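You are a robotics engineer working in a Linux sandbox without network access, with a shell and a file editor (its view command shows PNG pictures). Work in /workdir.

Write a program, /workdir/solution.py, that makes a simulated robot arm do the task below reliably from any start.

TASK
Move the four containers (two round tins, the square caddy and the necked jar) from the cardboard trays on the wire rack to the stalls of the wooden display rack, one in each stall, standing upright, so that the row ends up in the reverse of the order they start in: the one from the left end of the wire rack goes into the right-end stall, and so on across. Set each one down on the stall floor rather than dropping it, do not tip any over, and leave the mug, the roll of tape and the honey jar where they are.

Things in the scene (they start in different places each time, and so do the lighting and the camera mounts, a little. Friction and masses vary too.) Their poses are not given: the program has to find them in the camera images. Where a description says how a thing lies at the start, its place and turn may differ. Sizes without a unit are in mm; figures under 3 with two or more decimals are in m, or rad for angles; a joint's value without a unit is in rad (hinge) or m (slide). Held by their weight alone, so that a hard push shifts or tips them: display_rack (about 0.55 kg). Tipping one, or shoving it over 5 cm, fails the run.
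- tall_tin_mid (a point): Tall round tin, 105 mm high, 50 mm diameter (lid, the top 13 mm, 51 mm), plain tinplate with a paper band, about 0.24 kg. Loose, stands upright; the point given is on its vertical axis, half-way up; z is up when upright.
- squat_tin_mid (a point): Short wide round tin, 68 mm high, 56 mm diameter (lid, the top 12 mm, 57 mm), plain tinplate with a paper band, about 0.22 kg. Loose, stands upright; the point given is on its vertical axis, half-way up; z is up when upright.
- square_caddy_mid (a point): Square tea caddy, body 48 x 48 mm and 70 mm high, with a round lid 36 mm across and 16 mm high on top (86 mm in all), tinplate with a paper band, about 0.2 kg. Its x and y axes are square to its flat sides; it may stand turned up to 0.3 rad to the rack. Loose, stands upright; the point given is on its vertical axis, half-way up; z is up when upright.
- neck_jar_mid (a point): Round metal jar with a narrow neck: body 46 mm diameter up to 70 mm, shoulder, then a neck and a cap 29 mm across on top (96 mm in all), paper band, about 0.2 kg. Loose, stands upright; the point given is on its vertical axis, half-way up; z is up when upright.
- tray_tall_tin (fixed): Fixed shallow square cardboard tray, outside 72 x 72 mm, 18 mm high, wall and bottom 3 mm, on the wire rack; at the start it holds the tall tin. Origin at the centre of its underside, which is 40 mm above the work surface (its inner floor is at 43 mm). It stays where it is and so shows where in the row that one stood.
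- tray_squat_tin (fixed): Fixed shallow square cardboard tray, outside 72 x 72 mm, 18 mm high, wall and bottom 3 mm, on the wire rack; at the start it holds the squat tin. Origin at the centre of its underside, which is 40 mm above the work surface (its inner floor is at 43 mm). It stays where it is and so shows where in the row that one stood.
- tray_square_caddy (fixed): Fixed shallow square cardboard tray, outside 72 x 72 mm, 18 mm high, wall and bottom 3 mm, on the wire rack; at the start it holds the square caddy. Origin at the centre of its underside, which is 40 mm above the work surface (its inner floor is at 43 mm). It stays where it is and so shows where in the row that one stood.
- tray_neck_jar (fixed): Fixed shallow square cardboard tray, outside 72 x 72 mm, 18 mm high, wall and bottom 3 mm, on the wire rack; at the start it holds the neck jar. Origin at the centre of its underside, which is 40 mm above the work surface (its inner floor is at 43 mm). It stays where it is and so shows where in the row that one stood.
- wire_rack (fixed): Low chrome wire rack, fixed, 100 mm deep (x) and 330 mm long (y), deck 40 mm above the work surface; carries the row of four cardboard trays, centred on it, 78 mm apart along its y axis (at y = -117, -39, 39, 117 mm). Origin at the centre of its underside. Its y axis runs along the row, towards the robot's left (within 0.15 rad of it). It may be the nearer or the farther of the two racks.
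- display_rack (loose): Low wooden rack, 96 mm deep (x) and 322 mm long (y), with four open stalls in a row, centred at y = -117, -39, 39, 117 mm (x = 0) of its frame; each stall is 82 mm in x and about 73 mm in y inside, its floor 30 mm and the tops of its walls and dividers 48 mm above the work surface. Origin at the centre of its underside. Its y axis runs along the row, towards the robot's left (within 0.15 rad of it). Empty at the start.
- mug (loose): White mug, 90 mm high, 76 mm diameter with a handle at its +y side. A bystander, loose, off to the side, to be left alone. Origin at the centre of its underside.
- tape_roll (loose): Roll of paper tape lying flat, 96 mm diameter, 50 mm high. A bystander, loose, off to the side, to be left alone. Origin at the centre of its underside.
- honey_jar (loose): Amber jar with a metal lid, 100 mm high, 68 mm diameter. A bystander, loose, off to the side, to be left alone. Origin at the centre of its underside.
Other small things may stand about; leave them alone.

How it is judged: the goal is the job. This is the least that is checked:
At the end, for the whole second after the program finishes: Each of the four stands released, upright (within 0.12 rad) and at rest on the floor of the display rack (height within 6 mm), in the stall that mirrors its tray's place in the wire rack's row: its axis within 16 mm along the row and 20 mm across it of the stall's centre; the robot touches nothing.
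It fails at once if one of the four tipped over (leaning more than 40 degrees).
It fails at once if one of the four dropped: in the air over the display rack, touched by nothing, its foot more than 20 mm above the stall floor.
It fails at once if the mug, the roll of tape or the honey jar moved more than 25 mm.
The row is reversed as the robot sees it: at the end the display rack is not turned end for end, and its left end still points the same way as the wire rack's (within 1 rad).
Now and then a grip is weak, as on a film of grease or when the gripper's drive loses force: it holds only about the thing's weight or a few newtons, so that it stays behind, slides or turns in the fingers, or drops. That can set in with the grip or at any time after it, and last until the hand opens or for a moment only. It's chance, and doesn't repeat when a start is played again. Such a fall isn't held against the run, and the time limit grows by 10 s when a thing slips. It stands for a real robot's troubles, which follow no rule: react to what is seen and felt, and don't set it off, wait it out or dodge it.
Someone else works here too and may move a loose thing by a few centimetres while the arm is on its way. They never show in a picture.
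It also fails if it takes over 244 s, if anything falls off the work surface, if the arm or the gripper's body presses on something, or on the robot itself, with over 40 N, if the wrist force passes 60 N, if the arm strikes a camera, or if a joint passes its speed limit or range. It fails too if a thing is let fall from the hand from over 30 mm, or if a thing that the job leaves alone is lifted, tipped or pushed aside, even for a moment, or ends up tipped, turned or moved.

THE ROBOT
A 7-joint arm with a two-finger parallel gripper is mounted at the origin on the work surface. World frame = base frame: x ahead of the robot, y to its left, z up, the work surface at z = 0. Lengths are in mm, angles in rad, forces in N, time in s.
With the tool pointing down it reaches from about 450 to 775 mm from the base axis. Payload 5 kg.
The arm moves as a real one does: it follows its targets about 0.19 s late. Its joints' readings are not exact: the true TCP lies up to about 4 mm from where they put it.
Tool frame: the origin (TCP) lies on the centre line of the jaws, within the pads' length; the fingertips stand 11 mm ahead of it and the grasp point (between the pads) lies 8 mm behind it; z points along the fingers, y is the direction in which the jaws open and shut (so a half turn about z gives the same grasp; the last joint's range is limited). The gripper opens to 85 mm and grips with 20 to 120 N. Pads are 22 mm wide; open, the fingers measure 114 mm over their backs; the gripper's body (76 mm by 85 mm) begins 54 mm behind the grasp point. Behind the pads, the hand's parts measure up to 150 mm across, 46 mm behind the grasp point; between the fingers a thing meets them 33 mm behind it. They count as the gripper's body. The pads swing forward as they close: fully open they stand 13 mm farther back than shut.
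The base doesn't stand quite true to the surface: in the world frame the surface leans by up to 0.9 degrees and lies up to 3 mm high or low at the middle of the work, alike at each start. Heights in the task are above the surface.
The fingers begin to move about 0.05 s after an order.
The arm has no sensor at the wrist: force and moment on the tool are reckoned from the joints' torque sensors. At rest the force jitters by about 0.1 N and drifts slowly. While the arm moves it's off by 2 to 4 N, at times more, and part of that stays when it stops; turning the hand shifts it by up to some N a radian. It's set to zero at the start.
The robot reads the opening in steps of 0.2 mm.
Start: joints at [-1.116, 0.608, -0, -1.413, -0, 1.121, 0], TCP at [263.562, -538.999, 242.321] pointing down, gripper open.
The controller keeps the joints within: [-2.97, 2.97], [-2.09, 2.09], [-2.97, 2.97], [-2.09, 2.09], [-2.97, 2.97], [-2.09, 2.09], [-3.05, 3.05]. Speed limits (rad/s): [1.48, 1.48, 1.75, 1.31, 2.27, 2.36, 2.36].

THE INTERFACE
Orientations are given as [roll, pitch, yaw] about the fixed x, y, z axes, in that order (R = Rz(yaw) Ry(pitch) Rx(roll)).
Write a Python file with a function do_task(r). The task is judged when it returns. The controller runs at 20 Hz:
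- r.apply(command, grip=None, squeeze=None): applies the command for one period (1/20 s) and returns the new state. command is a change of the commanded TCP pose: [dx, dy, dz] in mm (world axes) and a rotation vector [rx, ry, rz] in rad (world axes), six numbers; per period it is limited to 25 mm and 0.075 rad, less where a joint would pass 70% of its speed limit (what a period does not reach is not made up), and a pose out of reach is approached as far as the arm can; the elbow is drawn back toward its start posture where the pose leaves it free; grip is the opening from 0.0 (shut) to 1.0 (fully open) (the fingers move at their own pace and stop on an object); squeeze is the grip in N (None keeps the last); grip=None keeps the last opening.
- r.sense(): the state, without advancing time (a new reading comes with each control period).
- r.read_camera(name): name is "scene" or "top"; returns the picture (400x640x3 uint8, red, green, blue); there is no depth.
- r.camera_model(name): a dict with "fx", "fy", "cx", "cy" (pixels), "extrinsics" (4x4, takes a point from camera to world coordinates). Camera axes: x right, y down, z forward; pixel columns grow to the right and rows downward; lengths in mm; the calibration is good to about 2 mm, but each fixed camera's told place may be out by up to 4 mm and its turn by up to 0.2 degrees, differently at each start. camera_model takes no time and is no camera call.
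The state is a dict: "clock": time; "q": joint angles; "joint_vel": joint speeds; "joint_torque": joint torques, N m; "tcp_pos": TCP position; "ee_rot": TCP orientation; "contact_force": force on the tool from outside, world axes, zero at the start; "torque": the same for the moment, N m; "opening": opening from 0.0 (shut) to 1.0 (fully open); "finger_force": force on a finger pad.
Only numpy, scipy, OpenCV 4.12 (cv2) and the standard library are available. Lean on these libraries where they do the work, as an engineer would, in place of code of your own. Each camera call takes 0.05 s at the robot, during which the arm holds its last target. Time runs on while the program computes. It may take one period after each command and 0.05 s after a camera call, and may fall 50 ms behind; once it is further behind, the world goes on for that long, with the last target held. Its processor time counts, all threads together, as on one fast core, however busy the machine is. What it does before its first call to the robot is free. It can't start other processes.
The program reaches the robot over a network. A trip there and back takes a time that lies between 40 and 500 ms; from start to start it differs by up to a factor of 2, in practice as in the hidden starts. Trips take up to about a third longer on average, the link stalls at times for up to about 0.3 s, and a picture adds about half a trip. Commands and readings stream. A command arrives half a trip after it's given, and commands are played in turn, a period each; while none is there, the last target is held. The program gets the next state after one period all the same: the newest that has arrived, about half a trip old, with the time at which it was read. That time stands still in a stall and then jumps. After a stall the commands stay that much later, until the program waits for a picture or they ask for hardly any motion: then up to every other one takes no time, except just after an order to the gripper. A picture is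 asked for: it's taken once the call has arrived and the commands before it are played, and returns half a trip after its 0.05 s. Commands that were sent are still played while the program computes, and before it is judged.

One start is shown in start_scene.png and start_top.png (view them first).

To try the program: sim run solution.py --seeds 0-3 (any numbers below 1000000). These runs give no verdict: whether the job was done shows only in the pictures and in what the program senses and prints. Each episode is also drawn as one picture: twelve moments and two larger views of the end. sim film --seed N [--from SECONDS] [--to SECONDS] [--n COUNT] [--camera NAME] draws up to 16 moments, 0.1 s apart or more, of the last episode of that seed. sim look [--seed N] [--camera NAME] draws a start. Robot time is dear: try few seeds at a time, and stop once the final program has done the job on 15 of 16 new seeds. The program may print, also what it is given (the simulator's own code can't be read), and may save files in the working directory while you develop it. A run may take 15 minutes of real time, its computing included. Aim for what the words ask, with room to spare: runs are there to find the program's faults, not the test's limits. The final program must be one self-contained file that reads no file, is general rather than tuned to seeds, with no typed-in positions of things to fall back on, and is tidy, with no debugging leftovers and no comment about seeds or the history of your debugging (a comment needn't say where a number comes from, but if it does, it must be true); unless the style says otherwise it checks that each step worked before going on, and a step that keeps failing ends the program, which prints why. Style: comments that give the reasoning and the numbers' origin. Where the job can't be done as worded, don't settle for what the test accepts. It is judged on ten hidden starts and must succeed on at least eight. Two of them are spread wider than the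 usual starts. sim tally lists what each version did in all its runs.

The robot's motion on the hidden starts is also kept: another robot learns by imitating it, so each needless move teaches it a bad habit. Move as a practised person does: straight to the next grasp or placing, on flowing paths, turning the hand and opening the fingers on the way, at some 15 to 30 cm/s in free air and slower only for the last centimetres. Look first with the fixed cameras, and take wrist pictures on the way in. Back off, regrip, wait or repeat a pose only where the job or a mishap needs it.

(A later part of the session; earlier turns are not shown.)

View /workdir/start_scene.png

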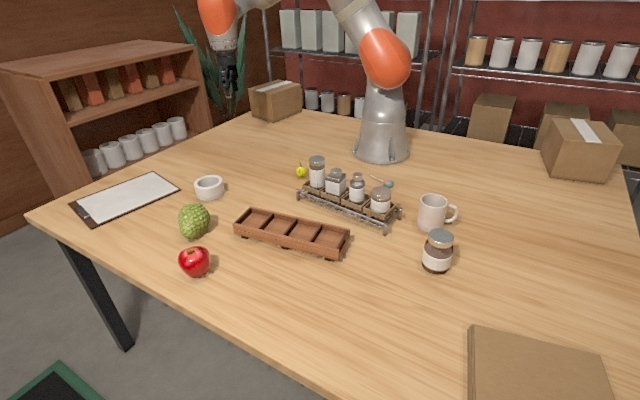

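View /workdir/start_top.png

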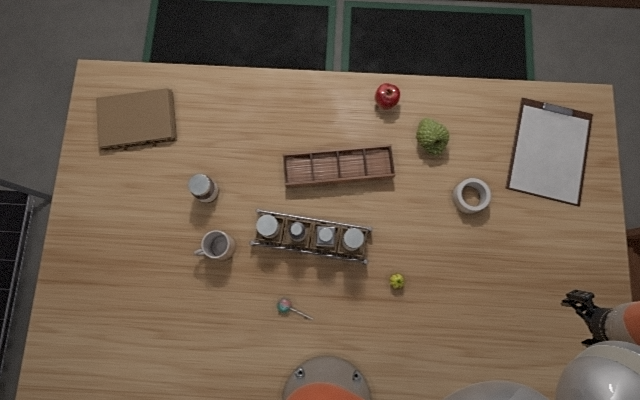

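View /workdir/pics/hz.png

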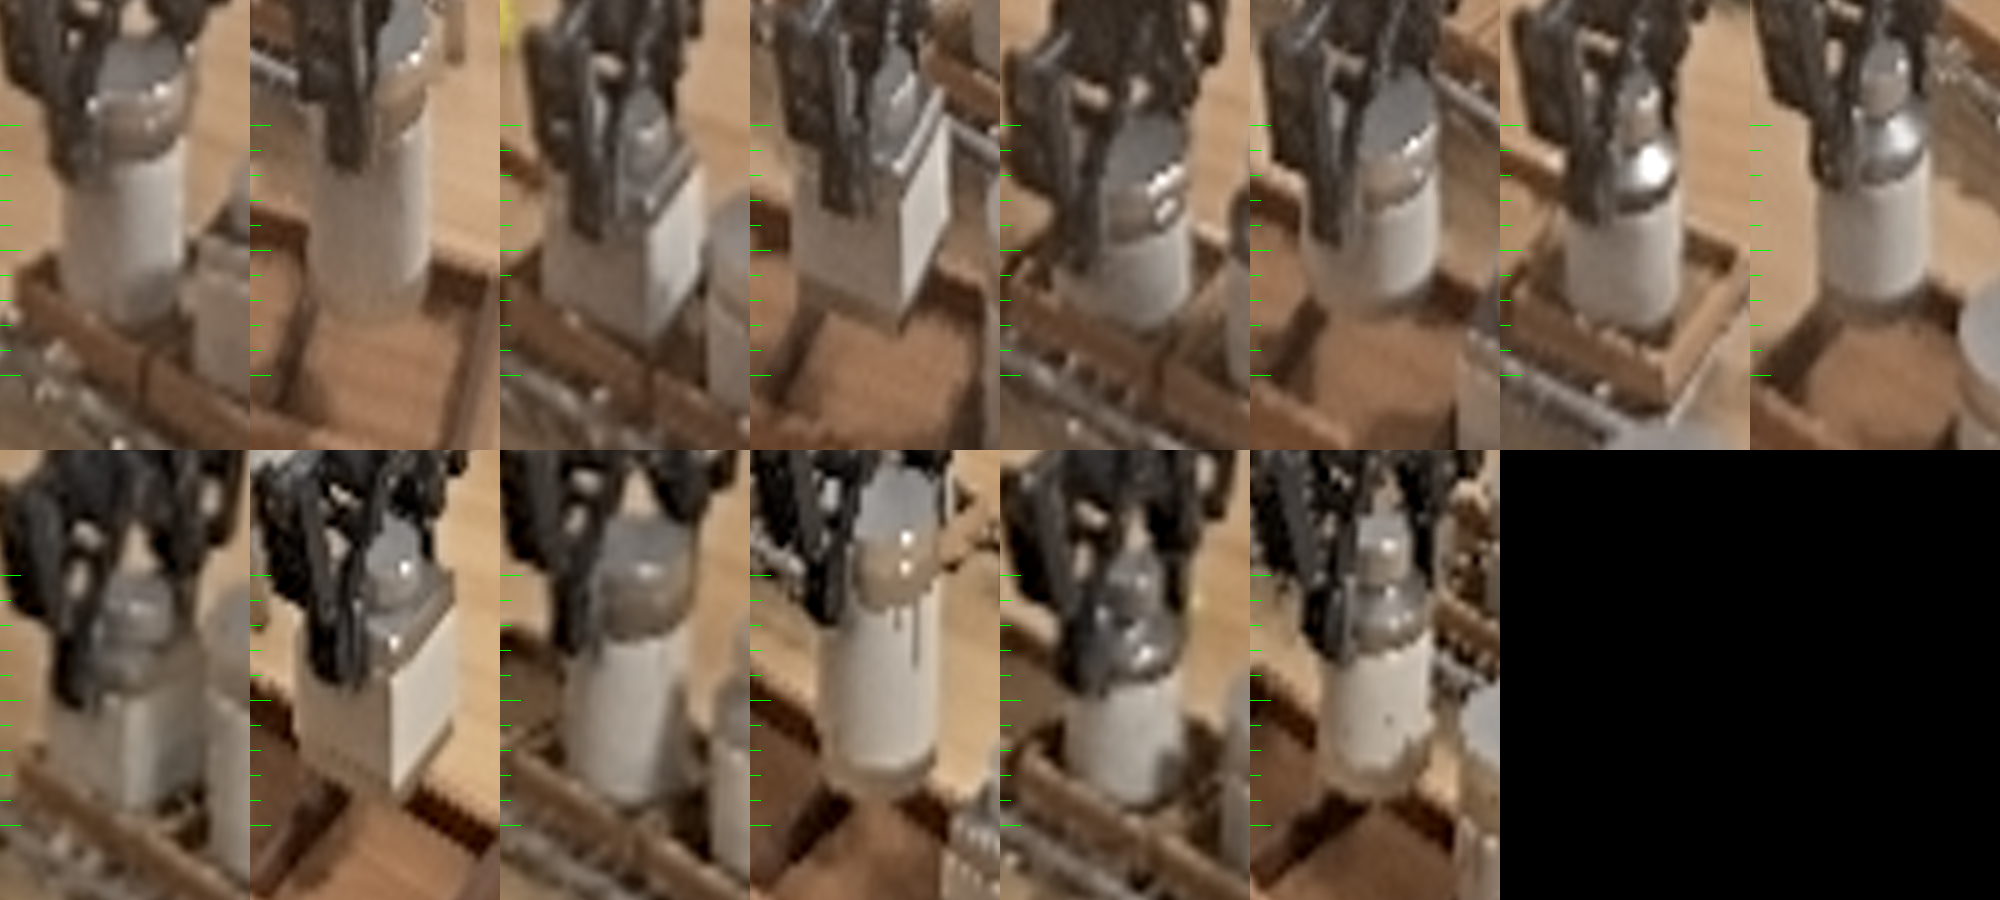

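```bash
cd /workdir; cat > solution.py <<'E'
"""Move four containers from the wire rack to the display rack, reversing the row.

Both fixed cameras survey the table while the arm is still out of the way. After that
the arm hides the work from the top camera, so the scene camera does the checking: one
picture as the fingers shut (where is the container in the hand?) and one just above
the stall (has it slipped, has the rack been moved?). Poses come from fitting outline
models to the pictures' edges. Lengths are in mm, angles in rad, forces in N.
"""
from dataclasses import dataclass, field

import cv2
import numpy as np
from scipy.optimize import linear_sum_assignment
from scipy.spatial.transform import Rotation

cv2.setNumThreads(1)

# ---------------------------------------------------------------- the things
# Sizes are from the task's description unless a comment says otherwise.
SLOTS = np.array([-117.0, -39.0, 39.0, 117.0])   # trays and stalls along their row
TRAY_FLOOR, TRAY_RIM = 43.0, 58.0
STALL_FLOOR, STALL_RIM = 30.0, 48.0
STALL_HALF = (41.0, 36.5)
DISPLAY_HALF, WIRE_HALF = (48.0, 161.0), (50.0, 165.0)
BYSTANDER_TOP = 100.0                            # the honey jar is the tallest
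BAND_BOTTOM = 13.0                               # paper band's lower edge, read off pictures


@dataclass(frozen=True)
class Kind:
    name: str
    height: float
    width: float      # of the body
    shoulder: float   # height at which the body's full width ends
    lid: float        # diameter of the lid or cap
    band_top: float   # read off pictures
    grasp: float      # height of the grasp point above the foot
    square: bool = False

    @property
    def radius(self):
        """Radius of the circle that holds the thing, seen from above."""
        return self.width / 2 * (np.sqrt(2) if self.square else 1.0)


# The grasp point is above the centre of mass, so that a thing hangs upright, and at most
# 27 mm below the top (the palm is at 33 mm), which still puts the pads on the body of
# the caddy and the jar. The squat tin is taken high enough for the gripper's body
# (54 mm further up) to stay above the tall tin next door.
KINDS = (
    Kind("tall tin", 105, 50, 105, 51, 79, 82),
    Kind("squat tin", 68, 56, 68, 57, 49, 52),
    Kind("square caddy", 86, 48, 70, 36, 60, 61, square=True),
    Kind("neck jar", 96, 46, 70, 29, 62, 69),
)

# ---------------------------------------------------------------- the robot
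PERIOD = 0.05
STROKE = 85.0
GRASP_BEHIND_TCP, TIP_AHEAD = 8.0, 11.0
SQUEEZE = 20.0            # the least there is; in a pressing test it held over 40 N
SPEED, ACCEL = 280.0, 900.0
ELBOW_RATE = 0.85         # the controller clips the elbow at 70 % of 1.31 rad/s
SETTLE = 6                # periods until the arm, 0.19 s late, has come to rest
# Link lengths; they reproduce the start pose from the start joint angles.
SHOULDER = np.array([0.0, 0.0, 360.0])
UPPER_ARM, FOREARM, WRIST_TO_TCP = 420.0, 400.0, 288.3
WRIST_REACH = (422.0, 795.0)   # from the shoulder; the elbow is then at 2.06 and 0.49 rad

# Contact is stiff (about 20 N/mm) and is felt about half a second late, so the last
# millimetres are crept: 2.5 mm/s overshoots by under 1.5 mm, or 30 N.
CREEP_SPEED = 2.5
TOUCH_FORCE = 5.0         # above the 2 to 4 N that the reading is off by in motion
HOVER = 38.0              # foot above the stall floor for the last look: 20 above the rim
CARRY_MARGIN = 30.0       # room under a carried thing, most of what it can slide down
ATTEMPTS = 4

UP = np.array([0.0, 0.0, 1.0])


class Failure(Exception):
    """The job cannot be carried on."""


def surface(p):
    """Height of the work surface under p, in the arm's own coordinates.

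    The lean of the base is the same at every start. The plane was fitted to the heights
    at which the arm touched lids and stall floors, and matches them within 0.4 mm.
    """
    p = np.asarray(p)
    return -1.65 - 0.0038 * (p[..., 0] - 550.0) - 0.0073 * p[..., 1]


def on_level(p, level):
    """The point over p that lies `level` above the work surface."""
    return np.array([p[0], p[1], surface(p) + level])


def turn(yaw=0.0, lean=0.0, twist=0.0):
    """Rotation matrix: yaw about z, lean about the row (y), twist about the jaw axis (x)."""
    return Rotation.from_euler("xyz", [twist, lean, yaw]).as_matrix()


@dataclass
class Rack:
    pos: np.ndarray
    yaw: float
    half: tuple
    floor: float
    rim: float

    def slot(self, index):
        return on_level(self.pos + turn(self.yaw) @ [0, SLOTS[index], 0], self.floor)

    def local(self, p):
        return (p - self.pos) @ turn(self.yaw)

    def gap(self, p):
        """Horizontal distance from the rack's footprint, zero inside it."""
        outside = np.maximum(np.abs(self.local(p)[..., :2]) - self.half, 0)
        return np.linalg.norm(outside, axis=-1)


@dataclass(eq=False)
class Container:
    kind: Kind
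    pos: np.ndarray   # centre of its foot
    yaw: float        # of its flat sides; for a round one, the direction to grip it in
    stall: int        # where it has to go
    placed: bool = False
    attempts: int = 0


@dataclass
class Hold:
    """How a container sits in the hand, in the hand's upright frame (x jaws, z up)."""
    kind: Kind
    opening: float
    offset: np.ndarray    # from the TCP to the container's foot
    twist: float = 0.0    # how far it has turned between the pads
    slipped: bool = False

    def depth(self, attitude):
        """How far the container's lowest point is below the TCP."""
        axis = attitude @ turn(twist=self.twist) @ UP
        return -(attitude @ self.offset)[2] + self.kind.width / 2 * np.hypot(*axis[:2])


# ---------------------------------------------------------------- outline models
# An outline is an array of rows [point (3), tangent (3), side]. Side +1 marks a border
# with the background to the right of the tangent, -1 to its left, 0 an inner edge.
def line(a, b, side=0, step=4.0):
    a, b = np.array(a, float), np.array(b, float)
    length = np.linalg.norm(b - a)
    n = max(int(length / step), 1)
    u = (np.arange(n)[:, None] + 0.5) / n
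    return np.c_[a + u * (b - a), np.tile((b - a) / length, (n, 1)), np.full(n, side)]


def arc(radius, z, start, stop, side=0, step=3.5):
    n = max(int(radius * (stop - start) / step), 2)
    a = start + (np.arange(n) + 0.5) / n * (stop - start)
    return np.c_[radius * np.cos(a), radius * np.sin(a), np.full(n, z),
                 -np.sin(a), np.cos(a), np.zeros(n), np.full(n, side)]


def posed(parts, pos, rot):
    e = np.vstack(parts)
    return np.c_[e[:, :3] @ rot.T + pos, e[:, 3:6] @ rot.T, e[:, 6]]


def container_outline(kind, pos, rot, eye):
    """The edges of a container that can be seen from `eye`.

    Its bare foot mirrors the surroundings and is left out; the band's edges are clear.
    """
    eye = (eye - pos) @ rot
    r, azimuth = kind.width / 2, np.arctan2(eye[1], eye[0])
    near = (azimuth - np.pi / 2, azimuth + np.pi / 2)
    step = 3.5 * np.linalg.norm(eye) / np.hypot(*eye[:2])   # uprights are foreshortened

    def uprights(right, left, low, high):
        return [line([*right, low], [*right, high], 1, step),
                line([*left, high], [*left, low], 1, step)]

    parts = [arc(kind.lid / 2, kind.height, 0, 2 * np.pi)]
    across = np.array([-np.sin(azimuth), np.cos(azimuth)])
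    if kind.square:
        corners = r * np.array([[1, -1], [1, 1], [-1, 1], [-1, -1]])
        for a, b in zip(corners, np.roll(corners, -1, axis=0)):
            facing = eye[:2] @ (a + b) > 2 * r * r
            parts.append(line([*a, kind.shoulder], [*b, kind.shoulder], int(not facing)))
            if facing:
                parts += [line([*a, BAND_BOTTOM], [*b, BAND_BOTTOM], 1),
                          line([*a, kind.band_top], [*b, kind.band_top], -1)]
        order = np.argsort(corners @ across)
        parts += uprights(corners[order[-1]], corners[order[0]], BAND_BOTTOM, kind.shoulder)
    else:
        parts += [arc(r, BAND_BOTTOM, *near, 1), arc(r, kind.band_top, *near, -1)]
        parts += uprights(r * across, -r * across, BAND_BOTTOM, kind.shoulder)
    if kind.shoulder < kind.height:
        edge = kind.lid / 2 * across
        parts += uprights(edge, -edge, kind.height - 13, kind.height)
    return posed(parts, pos, rot)


def display_outline(pos, yaw, eye):
    """The display rack's edges between dark wood and light; side points to the light.

    The light outer rim blends into the table, so the stalls' inner edges are used.
    """
    rot = turn(yaw)
    eye = (eye - pos) @ rot
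    hx, hy = STALL_HALF
    overhead = np.hypot(*eye[:2]) < 0.6 * eye[2]
    parts = []
    for y in SLOTS:
        a, b = y - hy, y + hy
        parts.append(line([-hx, b, STALL_RIM], [-hx, a, STALL_RIM], 1))
        if overhead:
            parts.append(line([hx, a, STALL_RIM], [hx, b, STALL_RIM], 1))
        else:   # from the front left: the front wall, and each stall's right-hand wall
            x = DISPLAY_HALF[0]
            parts += [line([x, a, STALL_RIM], [x, b, STALL_RIM], -1),
                      line([3 - hx, a, STALL_RIM], [hx - 3, a, STALL_RIM], 1),
                      line([hx / 2, a, STALL_FLOOR], [3 - hx, a, STALL_FLOOR], 1)]
    if overhead:   # dividers and end walls show as dark bars
        starts = np.r_[-DISPLAY_HALF[1], SLOTS + hy]
        stops = np.r_[SLOTS - hy, DISPLAY_HALF[1]]
        for a, b in zip(starts, stops):
            parts += [line([3 - hx, a, STALL_RIM], [hx - 3, a, STALL_RIM], 1),
                      line([hx - 3, b, STALL_RIM], [3 - hx, b, STALL_RIM], 1)]
    outline = posed(parts, pos, rot)
    outline[:, 2] += surface(outline[:, :3]) - surface(pos)
    return outline


def container_hull(kind, pos, rot=np.eye(3)):
    """Points whose convex hull holds the container."""
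    rings = [arc(kind.radius, z, 0, 2 * np.pi, step=12) for z in (0, kind.shoulder)]
    return posed(rings + [arc(kind.lid / 2, kind.height, 0, 2 * np.pi, step=8)], pos, rot)[:, :3]


def hand_hulls(tcp, attitude, opening):
    """Convex pieces of the hand that can hide things from the scene camera."""
    def box(x0, x1, half_y, z0, z1):
        corners = [[x, y, z] for x in (x0, x1) for y in (-half_y, half_y) for z in (z0, z1)]
        return np.array(corners) @ attitude.T + tcp

    pad = opening / 2
    return [box(pad, pad + 15, 12, -TIP_AHEAD + 2, 35),   # the finger on the camera's side
            box(pad - 8, pad + 30, 19, 35, 70),           # its links
            box(-45, 45, 38, 62, 300)]                    # the gripper's body and the wrist


# ---------------------------------------------------------------- pictures
class View:
    """One picture with its camera, prepared for edge fitting.

    Logarithms make edges equally strong in light and shade. Redness, log(R/G), hardly
    changes with shadows: it is low on the containers, middling on the table and high on
    the display rack and the trays.
    """

    def __init__(self, image, model, shift):
        pose = np.asarray(model["extrinsics"])
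        self.rot, self.eye = pose[:3, :3], pose[:3, 3] + shift
        self.focal = np.array([model["fx"], model["fy"]])
        self.centre = np.array([model["cx"], model["cy"]])
        rgb = image.astype(np.float32) + 10   # the offset tames noise in the dark
        self.redness = cv2.log(rgb[..., 0] / rgb[..., 1])
        self.brightness = cv2.log(cv2.cvtColor(rgb, cv2.COLOR_RGB2GRAY))
        # Redness varies about a quarter as much as brightness, and is noisier.
        channels = (self.brightness, 4 * cv2.GaussianBlur(self.redness, (0, 0), 0.6))
        self.all_gradients = cv2.merge([cv2.Scharr(c, cv2.CV_32F, *d, scale=1 / 32)
                                        for c in channels for d in ((1, 0), (0, 1))])
        self.ignore([])

    def project(self, points):
        c = (points - self.eye) @ self.rot
        return c[..., :2] / c[..., 2:] * self.focal + self.centre

    @staticmethod
    def sample(image, pixels, mode=cv2.INTER_LINEAR):
        return cv2.remap(image, pixels.astype(np.float32), None, mode,
                         borderMode=cv2.BORDER_REPLICATE)

    def cover(self, hulls):
        """Mask of the pixels that these convex bodies cover."""
        mask = np.zeros(self.redness.shape, np.uint8)
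        for hull in hulls:
            cv2.fillConvexPoly(mask, cv2.convexHull(self.project(hull).round().astype(np.int32)), 1)
        return mask

    def ignore(self, hulls):
        """Leave the edges on these bodies out of the fits that follow."""
        self.hidden = self.cover(hulls)
        self.gradients = cv2.copyTo(self.all_gradients, 1 - self.hidden)

    def visible(self, outline):
        """The share of an outline that is not hidden."""
        pixels = self.project(outline[None, :, :3])
        return 1 - self.sample(self.hidden, pixels, cv2.INTER_NEAREST).mean()

    def across(self, outline, shifts):
        """Brightness and redness gradients across the outline, and the gradients' whole
        energy, for each of the given (small) shifts of the outline."""
        points = outline[:, :3]
        pixels = self.project(points)
        t = self.project(points + outline[:, 3:6]) - pixels
        t = (t / (np.linalg.norm(t, axis=1, keepdims=True) + 1e-9)).astype(np.float32)
        per_mm = np.stack([self.project(points + e) - pixels for e in np.eye(3)]).reshape(3, -1)
        g = self.sample(self.gradients, pixels + (shifts @ per_mm).reshape(len(shifts), -1, 2),
                        cv2.INTER_CUBIC if len(shifts) < 100 else cv2.INTER_LINEAR)
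        return (g[..., 1] * t[:, 0] - g[..., 0] * t[:, 1],
                g[..., 3] * t[:, 0] - g[..., 2] * t[:, 1], np.einsum("ijk,ijk->ij", g, g))

    # Both scores grow as the root of the contrast, so that a few glints cannot outvote a
    # long faint edge; 0.06 is about the gradient of wood grain and noise.
    def container_score(self, outline, shifts):
        """Edges along the outline, counted only where the outer side is not the greyer."""
        bright, red, energy = self.across(outline, shifts)
        right_way = np.clip(1 + 25 * red * outline[:, 6].astype(np.float32), 0, 1)
        size = np.sqrt(energy + 0.06 ** 2)
        fit = (bright ** 2 + red ** 2) * (1 + right_way) - energy
        return (fit / (size * np.sqrt(size))).mean(axis=1)

    def rack_score(self, outline, shifts):
        """Edges from dark, red wood to light, paler wood."""
        bright, red, _ = self.across(outline, shifts)
        step = (bright - 0.6 * red) * outline[:, 6].astype(np.float32)
        return (step / np.sqrt(np.abs(step) + 0.06)).mean(axis=1)


def span(half, step):
    n = int(round(half / step))
    return np.arange(-n, n + 1) * step


def grid(first, second, axes=np.eye(3)[:2]):
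    """All shifts that combine a value of `first` and of `second` along two axes."""
    return np.dstack(np.meshgrid(first, second)).reshape(-1, 2) @ axes


def search(score, pos, angle, stages):
    """Coarse-to-fine search for the best position and angle; returns them and the score.

    score(pos, angle, shifts) rates each shift; a stage is (shifts, changes of angle).
    """
    for shifts, changes in stages:
        table = np.array([score(pos, angle + change, shifts) for change in changes])
        i, j = np.unravel_index(table.argmax(), table.shape)
        pos, angle, best = pos + shifts[j], angle + changes[i], table[i, j]
    return pos, angle, best


FINE = grid(span(2, 0.5), span(2, 0.5))


def fit_standing(views, kind, pos, yaw, reach, swing=0.0):
    """Fit an upright container within `reach` of pos and, if square, `swing` of yaw."""
    def score(p, a, shifts):
        return np.mean([v.container_score(container_outline(kind, p, turn(a), v.eye), shifts)
                        for v in views], axis=0)

    swing *= kind.square
    return search(score, pos, yaw, [(grid(span(reach, 2), span(reach, 2)), span(swing, 0.12)),
                                    (FINE, span(min(swing, 0.09), 0.03))])


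def fit_display(views, pos, yaw, reach, swing):
    def score(p, a, shifts):
        return np.mean([v.rack_score(display_outline(on_level(p, 0), a, v.eye), shifts)
                        for v in views], axis=0)

    pos, yaw, best = search(score, pos, yaw, [
        (grid(span(reach, 3), span(reach, 3)), span(swing, 0.03)),
        (grid(span(3, 0.75), span(3, 0.75)), span(0.018, 0.006))])
    return on_level(pos, 0), yaw, best


def spot_racks(top):
    """Rough (position, yaw) of the display rack and of the row of containers.

    The top picture is resampled to a map of the arm's reach, once for each trial yaw.
    The display rack is a red bar on it and the containers a grey one.
    """
    cell = 4.0
    middle = np.array([620.0, 0.0, 0.0])
    x, y = np.meshgrid(span(310, cell), span(520, cell), indexing="ij")

    def mean(image, depth, length, dx=0.0, dy=0.0):
        """Mean over a box of this depth and length, offset by (dx, dy)."""
        blurred = cv2.blur(image, (int(length / cell) | 1, int(depth / cell) | 1))
        return cv2.warpAffine(blurred, np.float32([[1, 0, -dy / cell], [0, 1, -dx / cell]]),
                              image.shape[::-1], borderMode=cv2.BORDER_REPLICATE)

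    # Redness relative to the table is clipped, so that fruit counts no more than a rack.
    def red_bar(redness):
        red = np.clip(redness, -0.02, 0.1)
        return mean(red, 96, 322) - 0.7 * mean(red, 140, 366)

    def grey_row(redness):
        grey = np.clip(-redness, 0, 0.12)
        lids = np.mean([mean(grey, 40, 40, dy=dy) for dy in SLOTS], axis=0)
        beside = np.maximum(mean(grey, 40, 290, dx=80), mean(grey, 40, 290, dx=-80))
        return lids + mean(grey, 40, 290) - 2 * beside

    spots = []
    for rate, level in ((red_bar, STALL_RIM - 4), (grey_row, TRAY_FLOOR + 70)):
        trials = []
        for yaw in span(0.4, 0.05):
            points = np.dstack([x, y, np.full_like(x, level)]) @ turn(yaw).T + middle
            redness = top.sample(top.redness, top.project(points))
            rating = rate(redness - np.median(redness[::4, ::4]))
            best = np.unravel_index(rating.argmax(), rating.shape)
            trials.append((rating[best], on_level(points[best], 0), yaw))
        spots.append(max(trials, key=lambda trial: trial[0])[1:])
    return spots


# ---------------------------------------------------------------- motion
def wrist_distance(tcp, attitude):
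    return np.linalg.norm(tcp + WRIST_TO_TCP * attitude[..., 2] - SHOULDER, axis=-1)


def attitudes(points, yaws, twists):
    """The hand's upright frame at each point: plumb, except for the little lean about
    the row that keeps the wrist in reach when a rack stands very near or very far."""
    leans = np.zeros(len(points))
    for _ in range(4):
        frames = Rotation.from_euler("xyz", np.c_[twists, leans, yaws]).as_matrix()
        distance = wrist_distance(points, frames)
        leans += (np.clip(distance, *WRIST_REACH) - distance) / (0.9 * WRIST_TO_TCP)
    return frames


def attitude_at(point, yaw, twist=0.0):
    return attitudes(point[None], [yaw], [twist])[0]


def rounded(corners, cuts):
    """A path through corner points, each corner replaced by a parabola that begins and
    ends the given distances from it."""
    u = np.linspace(0, 1, 24)[:, None]
    path = [corners[:1]]
    for before, corner, after, (cut_in, cut_out) in zip(corners, corners[1:], corners[2:], cuts):
        a, b = (corner + (end - corner) * min(cut / (np.linalg.norm(end - corner) + 1e-9), 1)
                for end, cut in ((before, cut_in), (after, cut_out)))
        path.append((1 - u) ** 2 * a + 2 * u * (1 - u) * corner + u ** 2 * b)
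    return np.vstack(path + [corners[-1:]])


def resample(path, step):
    """Evenly spaced points on a path, and their distances along it."""
    along = np.r_[0, np.cumsum(np.linalg.norm(np.diff(path, axis=0), axis=1) + 1e-9)]
    even = np.linspace(0, along[-1], max(int(along[-1] / step), 8))
    return np.column_stack([np.interp(even, along, c) for c in path.T]), even


class Arm:
    """Streams commands and keeps track of the commanded pose."""

    # Columns: the tool's axes in the hand's upright frame (fingers down, jaws along x).
    TOOL = np.array([[0.0, -1, 0], [-1, 0, 0], [0, 0, -1]])

    def __init__(self, robot):
        self.robot = robot
        self.grip = 1.0
        self.state = robot.sense()
        self.pos, self.attitude = self.measured()
        self.twist, _, self.yaw = Rotation.from_matrix(self.attitude).as_euler("xyz")

    def measured(self):
        tool = Rotation.from_euler("xyz", self.state["ee_rot"]).as_matrix()
        return np.array(self.state["tcp_pos"], float), tool @ self.TOOL.T

    @property
    def opening(self):
        return self.state["opening"] * STROKE

    @property
    def force(self):
        return np.asarray(self.state["contact_force"])

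    def step(self, pos, attitude):
        spin = Rotation.from_matrix(attitude @ self.attitude.T).as_rotvec()
        self.state = self.robot.apply(np.r_[pos - self.pos, spin], grip=self.grip, squeeze=SQUEEZE)
        self.pos, self.attitude = pos, attitude

    def stay(self, periods):
        for _ in range(periods):
            self.step(self.pos, self.attitude)

    def resync(self):
        """At rest in free air: take over any motion that the controller left out."""
        pos, attitude = self.measured()
        if np.linalg.norm(pos - self.pos) > 1.5:
            self.pos, self.attitude = pos, attitude

    def follow(self, path, yaw, twist=0.0, end_speed=0.0, accel=ACCEL, trouble=None):
        """Run along a path as fast as speed, acceleration and the elbow allow, turning the
        hand on the way. Brakes and returns False as soon as trouble() is true."""
        points, along = resample(path, 1.5)
        ds = along[1]
        # The turning is done in the middle, so the hand goes in and out without it.
        level = np.r_[0, np.cumsum(np.linalg.norm(np.diff(points[:, :2], axis=0), axis=1) + 1e-4)]
        blend = level / level[-1]
        blend = blend * blend * (3 - 2 * blend)
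        yaws = self.yaw + (yaw - self.yaw) * blend
        twists = self.twist + (twist - self.twist) * blend
        frames = attitudes(points, yaws, twists)

        distance = wrist_distance(points, frames)
        elbow = np.arccos(np.clip((distance ** 2 - UPPER_ARM ** 2 - FOREARM ** 2)
                                  / (2 * UPPER_ARM * FOREARM), -1, 1))
        bend = np.linalg.norm(np.gradient(np.gradient(points, ds, axis=0), ds, axis=0), axis=1)
        turning = np.hypot(np.gradient(yaws, ds), 3 * np.gradient(twists, ds))
        speed = np.min([np.full(len(points), SPEED), np.sqrt(accel / (bend + 1e-9)),
                        ELBOW_RATE / (np.abs(np.gradient(elbow, ds)) + 1e-9),
                        1.0 / (turning + 1e-9)], axis=0)   # 1 rad/s suits every wrist joint
        speed[0], speed[-1] = 0.0, end_speed
        gain = 2 * accel * np.abs(along[:, None] - along)
        speed = np.sqrt((speed ** 2 + gain).min(axis=1))
        times = np.r_[0, np.cumsum(2 * ds / (speed[1:] + speed[:-1]))]

        samples = np.c_[points, yaws, twists]
        tick = times[-1] / np.ceil(times[-1] / PERIOD)
        clock, pace, braking = 0.0, 1.0, False
        while clock < times[-1] - 1e-6 and pace > 0:
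            clock += pace * tick
            sample = np.array([np.interp(clock, times, c) for c in samples.T])
            self.yaw, self.twist = sample[3:]
            self.step(sample[:3], attitude_at(sample[:3], self.yaw, self.twist))
            braking = braking or (trouble is not None and trouble())
            pace -= 0.25 * braking
        return not braking


# ---------------------------------------------------------------- the job
class Job:
    def __init__(self, robot):
        self.robot = robot
        self.arm = Arm(robot)
        self.camera_shift = {"top": np.zeros(3), "scene": np.zeros(3)}
        self.containers = []
        self.wire = self.display = None
        self.hand_bias = np.zeros(3)   # where the cameras see the hand, less where it says it is

    def look(self, camera="scene"):
        image = self.robot.read_camera(camera)
        self.arm.state = self.robot.sense()
        return View(image, self.robot.camera_model(camera), self.camera_shift[camera])

    # ------------------------------------------------------------ seeing
    def survey(self):
        """Find both racks, and which container stands in which tray."""
        top, scene = self.look("top"), self.look("scene")
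        (display_pos, display_yaw), (row_pos, row_yaw) = spot_racks(top)
        self.wire = Rack(row_pos, row_yaw, WIRE_HALF, TRAY_FLOOR, TRAY_RIM)

        # Try every kind in every tray; the assignment with the best total wins. The two
        # cameras can disagree by over 10 mm, so each gets a fit of its own.
        fits, scores = {}, np.zeros((4, 4))
        for tray, k in np.ndindex(4, 4):
            above = fit_standing([top], KINDS[k], self.wire.slot(tray), row_yaw, 16, 0.36)
            aside = fit_standing([scene], KINDS[k], above[0], above[1], 16)
            fits[tray, k], scores[tray, k] = (above, aside), above[2] + aside[2]
        found = list(zip(*linear_sum_assignment(scores, maximize=True)))
        DEBUG("survey", scores)
        if min(scores[pair] for pair in found) < 0.3:
            raise Failure("the four containers are not to be seen on the wire rack")
        self.reconcile(top, scene, *(np.array([fits[pair][i][0] for pair in found]) for i in (0, 1)))

        feet = np.array([fits[pair][0][0] for pair in found]) + self.camera_shift["top"]
        self.wire.pos = on_level(feet.mean(axis=0), 0)
        self.wire.yaw = -np.arctan(np.polyfit(feet[:, 1], feet[:, 0], 1)[0])
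        for (tray, k), foot in zip(found, feet):
            kind = KINDS[k]
            yaw = fits[tray, k][0][1] if kind.square else self.wire.yaw
            foot, yaw, _ = fit_standing([top, scene], kind, on_level(foot, TRAY_FLOOR), yaw, 2, 0.12)
            self.containers.append(Container(kind, foot, yaw, stall=3 - tray))

        scene.ignore(self.hulls())
        pos, yaw, score = fit_display([top, scene], display_pos, display_yaw, 21, 0.06)
        DEBUG("display", pos, yaw, score)
        if score < 0.12:
            raise Failure("the display rack is not to be seen")
        self.display = Rack(pos, yaw, DISPLAY_HALF, STALL_FLOOR, STALL_RIM)

    def reconcile(self, top, scene, from_top, from_scene):
        """Shift the two cameras so that they agree on the containers' places.

        Each is about equally wrong across its line of sight, so the slanting scene camera
        gets as much say as the top one sideways, and less in range.
        """
        at_top = from_top.mean(axis=0)
        disagreement = np.median(from_scene - from_top, axis=0)[:2]
        weights = []
        for view in (top, scene):
            ray = (at_top - view.eye) / np.linalg.norm(at_top - view.eye)
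            weights.append(np.eye(2) - np.outer(ray[:2], ray[:2]))
        share = np.linalg.solve(sum(weights), weights[1] @ disagreement)
        for name, view, shift in (("top", top, share), ("scene", scene, share - disagreement)):
            self.camera_shift[name] = np.r_[shift, 0]
            view.eye = view.eye + self.camera_shift[name]

    def hulls(self, but=None):
        return [container_hull(c.kind, c.pos) for c in self.containers if c is not but]

    def hand(self):
        tcp, attitude = self.arm.measured()
        return hand_hulls(tcp + self.hand_bias, attitude, self.arm.opening)

    def track_display(self, view, item, item_hull):
        """Find the display rack again; someone may have moved it, and what stands in it."""
        rack = self.display
        view.ignore(self.hand() + self.hulls(but=item) + [item_hull])
        seen = view.visible(display_outline(rack.pos, rack.yaw, view.eye))
        pos, yaw, score = fit_display([view], rack.pos, rack.yaw, 45, 0.15)
        DEBUG("track", pos - rack.pos, yaw - rack.yaw, score, seen)
        if score < 0.1 * seen:
            return False
        for c in self.containers:
            if c.placed:
                c.pos = on_level(pos + turn(yaw) @ rack.local(c.pos), STALL_FLOOR)
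                c.yaw += yaw - rack.yaw
        rack.pos, rack.yaw = pos, yaw
        return True

    def inspect_hold(self, view, item, hold):
        """See whether the container has slid or turned between the pads since the grasp."""
        tcp, attitude = self.arm.measured()
        view.ignore(self.hand())
        pivot = item.kind.grasp * UP   # it turns about the pads, not about its foot

        def score(p, twist, shifts):
            rot = attitude @ turn(twist=twist)
            return view.container_score(container_outline(item.kind, p - rot @ pivot, rot, view.eye), shifts)

        axes = attitude.T[1:]   # the pads leave it free only along the row and downwards
        before = hold.offset + turn(twist=hold.twist) @ pivot
        pos, twist, best = search(score, tcp + attitude @ before, hold.twist, [
            (grid(span(12, 2), np.arange(-46.0, 7, 2), axes), span(0.4, 0.08)),
            (grid(span(2, 0.5), span(2, 0.5), axes), span(0.06, 0.02))])
        now = (pos - tcp) @ attitude
        DEBUG("hold", now - before, twist - hold.twist, best)
        # Smaller changes are within the fit's own scatter, and the grasp height is exact.
        if now[2] - before[2] < -3.0 or abs(twist - hold.twist) > 0.09:
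            hold.offset, hold.twist, hold.slipped = now - turn(twist=twist) @ pivot, twist, True
            print(f"the {item.kind.name} has slipped in the fingers")
        else:
            hold.offset[1] += (now[1] - before[1]) / 2
        hold.opening = self.arm.opening

    def held_hull(self, hold):
        tcp, attitude = self.arm.measured()
        return container_hull(hold.kind, tcp + attitude @ hold.offset, attitude @ turn(twist=hold.twist))

    # ------------------------------------------------------------ planning
    def lowest_safe(self, points, yaw, item, hold):
        """The least TCP height over each point that clears everything on the table."""
        jaws = turn(yaw)[:, 0]
        # Each part is (centres, radius, reach below the TCP with its margin).
        parts = [(points + x * jaws, 20.0, TIP_AHEAD + 6) for x in (-45, -15, 15, 45)]
        if hold:
            parts.append((points, hold.kind.radius, hold.depth(self.arm.attitude) + CARRY_MARGIN))
        need = np.zeros(len(points))
        for centres, radius, drop in parts:
            gaps = [rack.gap(centres) for rack in (self.wire, self.display)]
            tops = [np.where(np.minimum(*gaps) > 45, BYSTANDER_TOP, 0)]   # off the racks
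            tops += [np.where(gap < radius + 10, rack.rim, 0)
                     for gap, rack in zip(gaps, (self.wire, self.display))]
            for c in self.containers:
                if not (hold and c is item):
                    distance = np.linalg.norm((centres - c.pos)[:, :2], axis=1)
                    tops.append(np.where(distance < radius + c.kind.radius + 10,
                                         c.pos[2] + c.kind.height, 0))
            need = np.maximum(need, np.max(tops, axis=0) + drop)
        return need

    def route(self, goal, yaw, item=None, hold=None):
        """The lowest arch to the goal that clears everything: up, across and down in one sweep."""
        start = self.arm.pos
        distance = np.linalg.norm((goal - start)[:2])
        if distance < 8:
            return rounded(np.array([start, np.r_[goal[:2], max(start[2], goal[2])], goal]), [(20, 20)])
        # Within 5 mm of either end the hand is in the free column above its own place.
        stations = np.linspace(5, distance - 5, 60) if distance > 10 else np.array([distance / 2])
        ground = start + np.outer(stations / distance, goal - start)
        need = self.lowest_safe(ground, (yaw + self.arm.yaw) / 2, item, hold)
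        sweep = min(distance / 2, 90)
        for total in np.arange(0, 500, 10):
            rises = np.arange(0, total + 1, 10)
            # Among arches of the same total rise, the most level one comes first.
            for rise in sorted(rises, key=lambda up: abs(start[2] + 2 * up - goal[2] - total)):
                heights = (start[2] + rise, goal[2] + total - rise)
                if max(heights) < need.max():
                    continue
                corners = np.array([start, np.r_[start[:2], heights[0]], np.r_[goal[:2], heights[1]], goal])
                path = rounded(corners, [(50, sweep), (sweep, 50)])
                gone = np.linalg.norm((path - start)[:, :2], axis=1)
                if np.all(np.interp(stations, gone, path[:, 2]) >= need):
                    return path
        raise Failure("there is no clear path")

    def set_down_pose(self, item, hold):
        """TCP position and hand twist at which the container touches its stall's floor."""
        # A turn in the fingers is undone with the hand, as far as the neighbours leave room.
        twist = -np.clip(hold.twist, -0.2, 0.2)
        stall = self.display.slot(item.stall)
        goal = stall + UP * item.kind.grasp
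        for _ in range(2):   # the hand's lean depends on where it ends up
            attitude = attitude_at(goal, self.display.yaw, twist)
            goal = np.r_[(stall - attitude @ hold.offset)[:2], stall[2] + hold.depth(attitude)]
        return goal, twist

    # ------------------------------------------------------------ acting
    def grasp(self, item):
        """Take hold of a container, jaws across the row. Returns the hold, or None."""
        arm, kind = self.arm, item.kind
        goal = item.pos - self.hand_bias + UP * (kind.grasp - GRASP_BEHIND_TCP)
        arm.grip = 1.0
        arm.follow(self.route(goal, item.yaw), item.yaw)
        arm.stay(SETTLE - 2)   # the fingers need the other two periods to get there
        arm.grip = 0.0
        arm.stay(8)
        view = self.look()
        for _ in range(10):
            if arm.state["finger_force"] > SQUEEZE / 2:
                break
            arm.stay(1)
        DEBUG("grasp", kind.name, arm.opening, arm.state["finger_force"], arm.force)
        if abs(arm.opening - kind.width) > 4 or arm.state["finger_force"] < SQUEEZE / 2:
            print(f"no firm grip on the {kind.name}")
            return None

        # The pads have squared it up with the hand; its lowest point is still on the floor.
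        tcp, attitude = arm.measured()
        view.ignore(self.hand())
        foot = item.pos + UP * kind.width / 2 * np.hypot(*attitude[:2, 2])
        foot, _, score = search(
            lambda p, _, shifts: view.container_score(container_outline(kind, p, attitude, view.eye), shifts),
            foot, 0.0, [(grid(span(12, 2), span(12, 2)), [0.0]), (FINE, [0.0])])
        hold = Hold(kind, arm.opening, (foot - tcp) @ attitude)
        DEBUG("inhand", hold.offset, score, foot - item.pos)
        # Along the jaws it is truly centred, so any offset seen there is the cameras' error.
        jaws = attitude[:, 0] * [1, 1, 0]
        self.hand_bias = (self.hand_bias + jaws * (foot - tcp + attitude[:, 2] * (kind.grasp - GRASP_BEHIND_TCP)) @ jaws * 0) / 1 if False else \
            self.hand_bias + 0.6 * (hold.offset[0] * jaws - self.hand_bias)
        item.placed = False
        self.track_display(view, item, self.held_hull(hold))
        return hold

    def carry(self, item, hold):
        """Bring the container to just above its stall. False if it is lost on the way."""
        arm = self.arm
        for _ in range(2 * ATTEMPTS):
            goal, twist = self.set_down_pose(item, hold)
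            path = self.route(goal + HOVER * UP, self.display.yaw, item, hold)
            arrived = arm.follow(path, self.display.yaw, twist,
                                 trouble=lambda: arm.opening < hold.opening - 3)
            arm.stay(SETTLE)
            view = self.look()
            if arm.opening < min(item.kind.lid, item.kind.width) - 8:
                return False
            arm.resync()
            self.inspect_hold(view, item, hold)
            rack_seen = self.track_display(view, item, self.held_hull(hold))
            goal, twist = self.set_down_pose(item, hold)
            if arrived and rack_seen and np.linalg.norm((goal - arm.pos)[:2]) < 45:
                return True
        raise Failure(f"the {item.kind.name} cannot be lined up with its stall")

    def set_down(self, item, hold):
        """Lower the container until it is felt to stand, and let go. False if it is lost."""
        arm = self.arm
        goal, twist = self.set_down_pose(item, hold)
        # How far off the touch may be: an unnoticed slip, or the picture's error after one.
        doubt = 5.0 if hold.slipped else 2.0
        unloaded = arm.force[2]

        def touching():
            return arm.force[2] > unloaded + TOUCH_FORCE

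        def lost():
            return arm.opening < hold.opening - 3

        # Any sideways correction is finished before the foot is down at the rim.
        clear = goal[2] + STALL_RIM - STALL_FLOOR + 10
        above = np.r_[goal[:2], max(arm.pos[2], clear + 4)]
        sideways = np.linalg.norm((goal - arm.pos)[:2])
        corners = np.array([arm.pos, above, goal + doubt * UP])
        path = rounded(corners, [(sideways, above[2] - clear)])
        arm.follow(path, self.display.yaw, twist, end_speed=CREEP_SPEED, accel=ACCEL / 3, trouble=lost)

        # Creep to half a millimetre past the expected touch, which gives about 10 N, and
        # further only if the arm gets there and feels nothing. A weak grip never passes
        # that much force on, but at the second depth the foot is down in any case.
        for depth in (0.5, doubt + 1):
            for _ in range(120):
                if touching() or lost() or arm.measured()[0][2] < goal[2] - depth + 0.15:
                    break
                arm.step(np.r_[arm.pos[:2], max(arm.pos[2] - CREEP_SPEED * PERIOD, goal[2] - depth)],
                         arm.attitude)
        DEBUG("touch", arm.measured()[0][2] - goal[2], arm.force[2] - unloaded, sideways)
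        if lost():
            return False
        tcp, attitude = arm.measured()
        arm.grip = 1.0
        arm.step(np.r_[arm.pos[:2], max(arm.pos[2], tcp[2])], arm.attitude)
        arm.stay(2)
        item.pos = on_level(tcp + attitude @ hold.offset, STALL_FLOOR)
        item.yaw, item.placed = self.display.yaw, True
        return True

    def withdraw(self):
        """Open the hand and lift it clear of the tallest container."""
        arm = self.arm
        arm.grip = 1.0
        height = max(c.pos[2] + c.kind.height for c in self.containers) + TIP_AHEAD + 30
        if arm.pos[2] < height - 1:
            arm.follow(np.array([arm.pos, np.r_[arm.pos[:2], height]]), arm.yaw, arm.twist)
        arm.stay(SETTLE)

    def recover(self, item):
        self.withdraw()
        view = self.look()
        view.ignore(self.hand())
        DEBUG("recover", fit_standing([view], item.kind, item.pos, item.yaw, 12, 0.24))
        pos, yaw, score = fit_standing([view], item.kind, item.pos, item.yaw, 12, 0.24)
        if score > 0.2:
            item.pos, item.yaw = pos, yaw
            return
        self.arm.follow(np.array([self.arm.pos, [350, -450, 260]]), 0.0)
        self.arm.stay(10)
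        self.look("top"), self.look("scene")
        raise Failure("lost")

    def run(self):
        self.survey()
        # The right end is nearest to the hand's start; each stall filled is then across
        # from the next tray, which keeps the empty trips short.
        queue = [self.containers[tray] for tray in (0, 3, 1, 2)]
        while waiting := [c for c in queue if not c.placed]:
            item = waiting[0]
            item.attempts += 1
            if item.attempts > ATTEMPTS:
                raise Failure(f"the {item.kind.name} is not in its stall after {ATTEMPTS} attempts")
            hold = self.grasp(item)
            if not (hold and self.carry(item, hold) and self.set_down(item, hold)):
                self.recover(item)
        self.withdraw()
        view = self.look()
        view.ignore(self.hand())
        for c in self.containers:
            pos, yaw, score = fit_standing([view], c.kind, self.display.slot(c.stall), c.yaw, 16, 0.12)
            DEBUG("final", c.kind.name, (pos - self.display.slot(c.stall)) @ turn(self.display.yaw), score)


def do_task(r):
    try:
        Job(r).run()
    except Failure as failure:
        print(f"stopped: {failure}")
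E
cat > mk.sh <<'E'
cat solution.py rec.py > dev.py
cat >> dev.py <<'F'
def DEBUG(*a):
    NOTE(*a)
    if a[0]!='survey': print('%.1f'%NOTE.__self__.r.sense()['clock'],*[np.round(x,3 if np.ndim(x)==0 else 1) if isinstance(x,(float,np.ndarray,np.floating)) else x for x in a])
F
E
sh mk.sh; sim run dev.py --seeds 0-3
```

```text
seed 0: ran (44.22 s, 1.24 s of it while the program computed)
  peaks (forces smoothed over 0.04 s; joint_speed as a share of its limit): {'wrist_N': 22.4, 'joint_speed': 0.64}
  printed:
    1.3 display [705.4 146.5  -3.3] 0.068 0.393
    5.0 grasp tall tin 50.1 19.59 [ 0.3 -1.8  8.2]
    5.0 inhand [ -1.3  -4.3 -74.1] 0.159 [-2. -4.  0.]
    5.2 track [ 1.5  2.2 -0. ] 0.0 0.513 1.0
    8.5 hold [ 0.   3.  -3.5] 0.0 0.13
    the tall tin has slipped in the fingers
    8.6 track [ 0.  -0.8  0. ] 0.0 0.437 0.946
    13.7 touch -3.393 6.462 3.749
    16.8 grasp neck jar 45.042 19.783 [ 0.8 -2.1  8.8]
    16.8 inhand [  1.7   0.3 -61.2] 0.199 [2.5 0.  0. ]
    16.9 track [0. 0. 0.] 0.0 0.431 0.935
    19.3 hold [-0.  -3.  -0.5] 0.0 0.202
    19.4 track [0. 0. 0.] 0.0 0.377 0.851
    21.4 touch 0.13 5.9 1.5
    24.8 grasp square caddy 48.414 19.55 [-1.3 -2.8 19.2]
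    24.8 inhand [  1.2  -0.6 -53.3] 0.144 [ 0.5 -0.5  0. ]
    24.9 track [0. 0. 0.] 0.0 0.387 0.848
    27.8 hold [ 0.  -0.5 -2. ] 0.0 0.163
    27.9 track [ 0.8 -0.8  0. ] 0.0 0.266 0.714
    29.9 touch 0.198 6.075 0.888
    33.2 grasp squat tin 55.881 19.182 [-0.4 -2.7 13.4]
    33.2 inhand [  0.2  -1.5 -44.2] 0.157 [-1.  -1.5  0. ]
    33.3 track [-0.8  0.   0. ] 0.0 0.281 0.663
    35.7 hold [ 0.  -1.5 -3.5] 0.0 0.186
    the squat tin has slipped in the fingers
    35.8 track [ 1.5 -0.8 -0. ] 0.012 0.182 0.551
    41.0 touch -3.464 8.861 1.986
    42.7 final tall tin [4.8 3.1 0. ] 0.342
    42.7 final square caddy [3.2 1.8 0. ] 0.335
    42.7 final squat tin [4.6 1.6 0. ] 0.363
    42.7 final neck jar [-0.5  0.   0. ] 0.36
    log 12
seed 1: ran (41.01 s, 1.17 s of it while the program computed)
  peaks (forces smoothed over 0.04 s; joint_speed as a share of its limit): {'wrist_N': 32.01, 'joint_speed': 0.63}
  printed:
    1.3 display [502.2  62.5  -1.9] -0.03 0.471
    5.4 grasp squat tin 55.881 19.956 [-3.2  0.2  9. ]
    5.4 inhand [ -0.1   0.1 -44.3] 0.196 [0. 0. 0.]
    5.5 track [ 0.8  1.5 -0. ] 0.0 0.651 1.0
    8.9 hold [  0.   -2.5 -11. ] 0.02 0.187
    the squat tin has slipped in the fingers
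    9.0 track [ 0.8  0.  -0. ] 0.0 0.58 0.899
    13.9 touch -2.457 5.269 2.695
    16.7 grasp square caddy 47.451 22.213 [-2.7  0.2  5.7]
    16.7 inhand [  0.4  -0.1 -53.2] 0.215 [0.5 0.  0. ]
    16.8 track [ 0.  -0.8  0. ] 0.0 0.23 0.388
    19.7 hold [ 0.  -0.5 -2.5] -0.04 0.194
    19.8 track [0. 0. 0.] 0.0 0.479 0.757
    21.9 touch 0.02 14.312 0.25
    24.9 grasp tall tin 50.1 20.142 [-2.5  0.6  5. ]
    24.9 inhand [ -1.3  -0.2 -74.2] 0.234 [-1.5 -0.5  0. ]
    25.1 track [0. 0. 0.] 0.0 0.424 0.667
    28.0 hold [-0.  -2.  -1.5] 0.06 0.163
    28.1 track [ 0.8 -0.8  0. ] -0.006 0.345 0.58
    30.2 touch 0.103 9.984 1.047
    33.2 grasp neck jar 44.801 21.172 [-3.7 -0.2  6.3]
    33.2 inhand [ -0.4  -1.  -61.2] 0.201 [ 0.5 -1.   0. ]
    33.3 track [ 0.   0.8 -0. ] 0.0 0.274 0.486
    35.6 hold [ 0.   0.5 -2.5] -0.04 0.195
    35.7 track [ 0.  -0.8  0. ] 0.0 0.239 0.475
    37.8 touch 0.092 7.186 1.0
    39.5 final squat tin [0.4 4.  0. ] 0.3
    39.5 final tall tin [2.  0.6 0. ] 0.316
    39.5 final neck jar [2.9 1.6 0. ] 0.301
    39.5 final square caddy [2.9 3.6 0. ] 0.244
    log 11
seed 2: ran (38.73 s, 1.18 s of it while the program computed)
  peaks (forces smoothed over 0.04 s; joint_speed as a share of its limit): {'wrist_N': 17.79, 'joint_speed': 0.63}; upsets: ['display_rack was moved 19 mm at 7.4 s']
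  printed:
    1.4 display [657.6  65.1  -2.5] -0.132 0.526
    4.7 grasp square caddy 47.451 21.891 [-0.5 -0.8  9.4]
    4.7 inhand [  8.9   2.  -53.2] 0.082 [9.  1.5 0. ]
    4.8 track [-1.5  0.8  0. ] 0.0 0.679 1.0
    8.6 hold [-0. -4. -2.] 0.08 0.15
    8.6 track [16.5 -8.2 -0. ] 0.0 0.685 0.848
    10.9 touch 0.342 7.072 17.897
    14.2 grasp squat tin 55.881 19.401 [-2.2 -1.1 10.7]
    14.2 inhand [  6.8   0.6 -44.2] 0.183 [1.5 0.  0. ]
    14.4 track [ 0.8  0.  -0. ] 0.0 0.579 0.826
    16.7 hold [-0.   2.5  4. ] -0.02 0.241
    16.8 track [0. 0. 0.] -0.006 0.514 0.728
    18.8 touch 0.084 5.427 1.402
    21.8 grasp tall tin 50.1 19.053 [-0.3 -1.5 11.4]
    21.8 inhand [  6.   -0.2 -74.3] 0.202 [ 0.  -0.5  0. ]
    21.9 track [0. 0. 0.] 0.0 0.47 0.681
    25.2 hold [ 0.  -0.5  1. ] -0.02 0.2
    25.3 track [0. 0. 0.] 0.0 0.399 0.551
    27.3 touch 0.402 7.703 0.25
    30.6 grasp neck jar 45.042 20.095 [-3.1 -1.1 12.4]
    30.6 inhand [  4.4   1.  -61.2] 0.264 [-1.5  1.   0. ]
    30.6 track [0. 0. 0.] 0.0 0.383 0.547
    33.2 hold [-0.  -1.5 -0. ] -0.04 0.209
    33.2 track [ 0.  -0.8  0. ] 0.006 0.317 0.431
    35.4 touch 0.177 6.018 0.339
    37.2 final square caddy [-5.  -0.2  0. ] 0.358
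    37.2 final tall tin [-1.1  0.4  0. ] 0.403
    37.2 final neck jar [ 0.2 -1.5  0. ] 0.372
    37.2 final squat tin [-2.4 -0.8  0. ] 0.293
    log 9
seed 3: ran (41.4 s, 1.18 s of it while the program computed)
  peaks (forces smoothed over 0.04 s; joint_speed as a share of its limit): {'wrist_N': 43.08, 'joint_speed': 0.65}; upsets: ['display_rack was moved 25 mm at 4.2 s']
  printed:
    1.2 display [473.5  -5.5  -1.3] -0.106 0.434
    5.2 grasp tall tin 50.1 20.035 [-3.4 -0.5  4. ]
    5.2 inhand [ -1.   -1.4 -74.2] 0.285 [-1.  -1.5  0. ]
    5.3 track [-12.8  23.2  -0.1] 0.006 0.449 1.0
    8.4 hold [-0.  -0.  -1.5] 0.0 0.234
    8.5 track [ 0.8  0.  -0. ] -0.006 0.434 0.909
    10.5 touch 0.168 7.691 1.458
    13.6 grasp square caddy 47.451 22.267 [ 0.2 -1.   2.6]
    13.6 inhand [  0.8  -0.6 -53.2] 0.232 [ 1.5 -0.5  0. ]
    13.8 track [ 1.5 -1.5  0. ] 0.018 0.151 0.312
    16.8 hold [ 0.  -2.  -0.5] 0.0 0.165
    16.9 track [-1.5  0.8  0. ] -0.012 0.345 0.793
    18.9 touch 0.042 6.293 3.367
    22.2 grasp neck jar 44.801 21.173 [ 0.1 -0.6  3.7]
    22.2 inhand [  1.7   0.1 -61.2] 0.307 [1.5 0.  0. ]
    22.4 track [0. 0. 0.] -0.006 0.283 0.659
    25.1 hold [ 0.  -0.5 -3. ] 0.0 0.27
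    the neck jar has slipped in the fingers
    25.3 track [ 0.8 -0.8  0. ] 0.006 0.259 0.601
    30.1 touch -2.81 6.36 0.615
    33.2 grasp squat tin 55.881 20.161 [-1.6 -0.8  6.9]
    33.2 inhand [  2.6  -0.  -44.3] 0.238 [1.5 0.  0. ]
    33.3 track [-1.5  2.2 -0. ] -0.024 0.184 0.435
    36.1 hold [-0.  -1.5 -1.5] 0.08 0.243
    36.2 track [ 2.2 -2.2  0. ] 0.036 0.189 0.475
    38.1 touch 0.232 5.784 4.091
    39.9 final tall tin [4.2 3.9 0. ] 0.452
    39.9 final neck jar [1.8 2.7 0. ] 0.502
    39.9 final squat tin [0.9 1.6 0. ] 0.43
    39.9 final square caddy [-1.2  1.9  0. ] 0.275
    log 10
seed 0 drawn, picture: /workdir/pics/film_27_0.png
seed 1 drawn, picture: /workdir/pics/film_27_1.png
seed 2 drawn, picture: /workdir/pics/film_27_2.png
seed 3 drawn, picture: /workdir/pics/film_27_3.png
4 run
```

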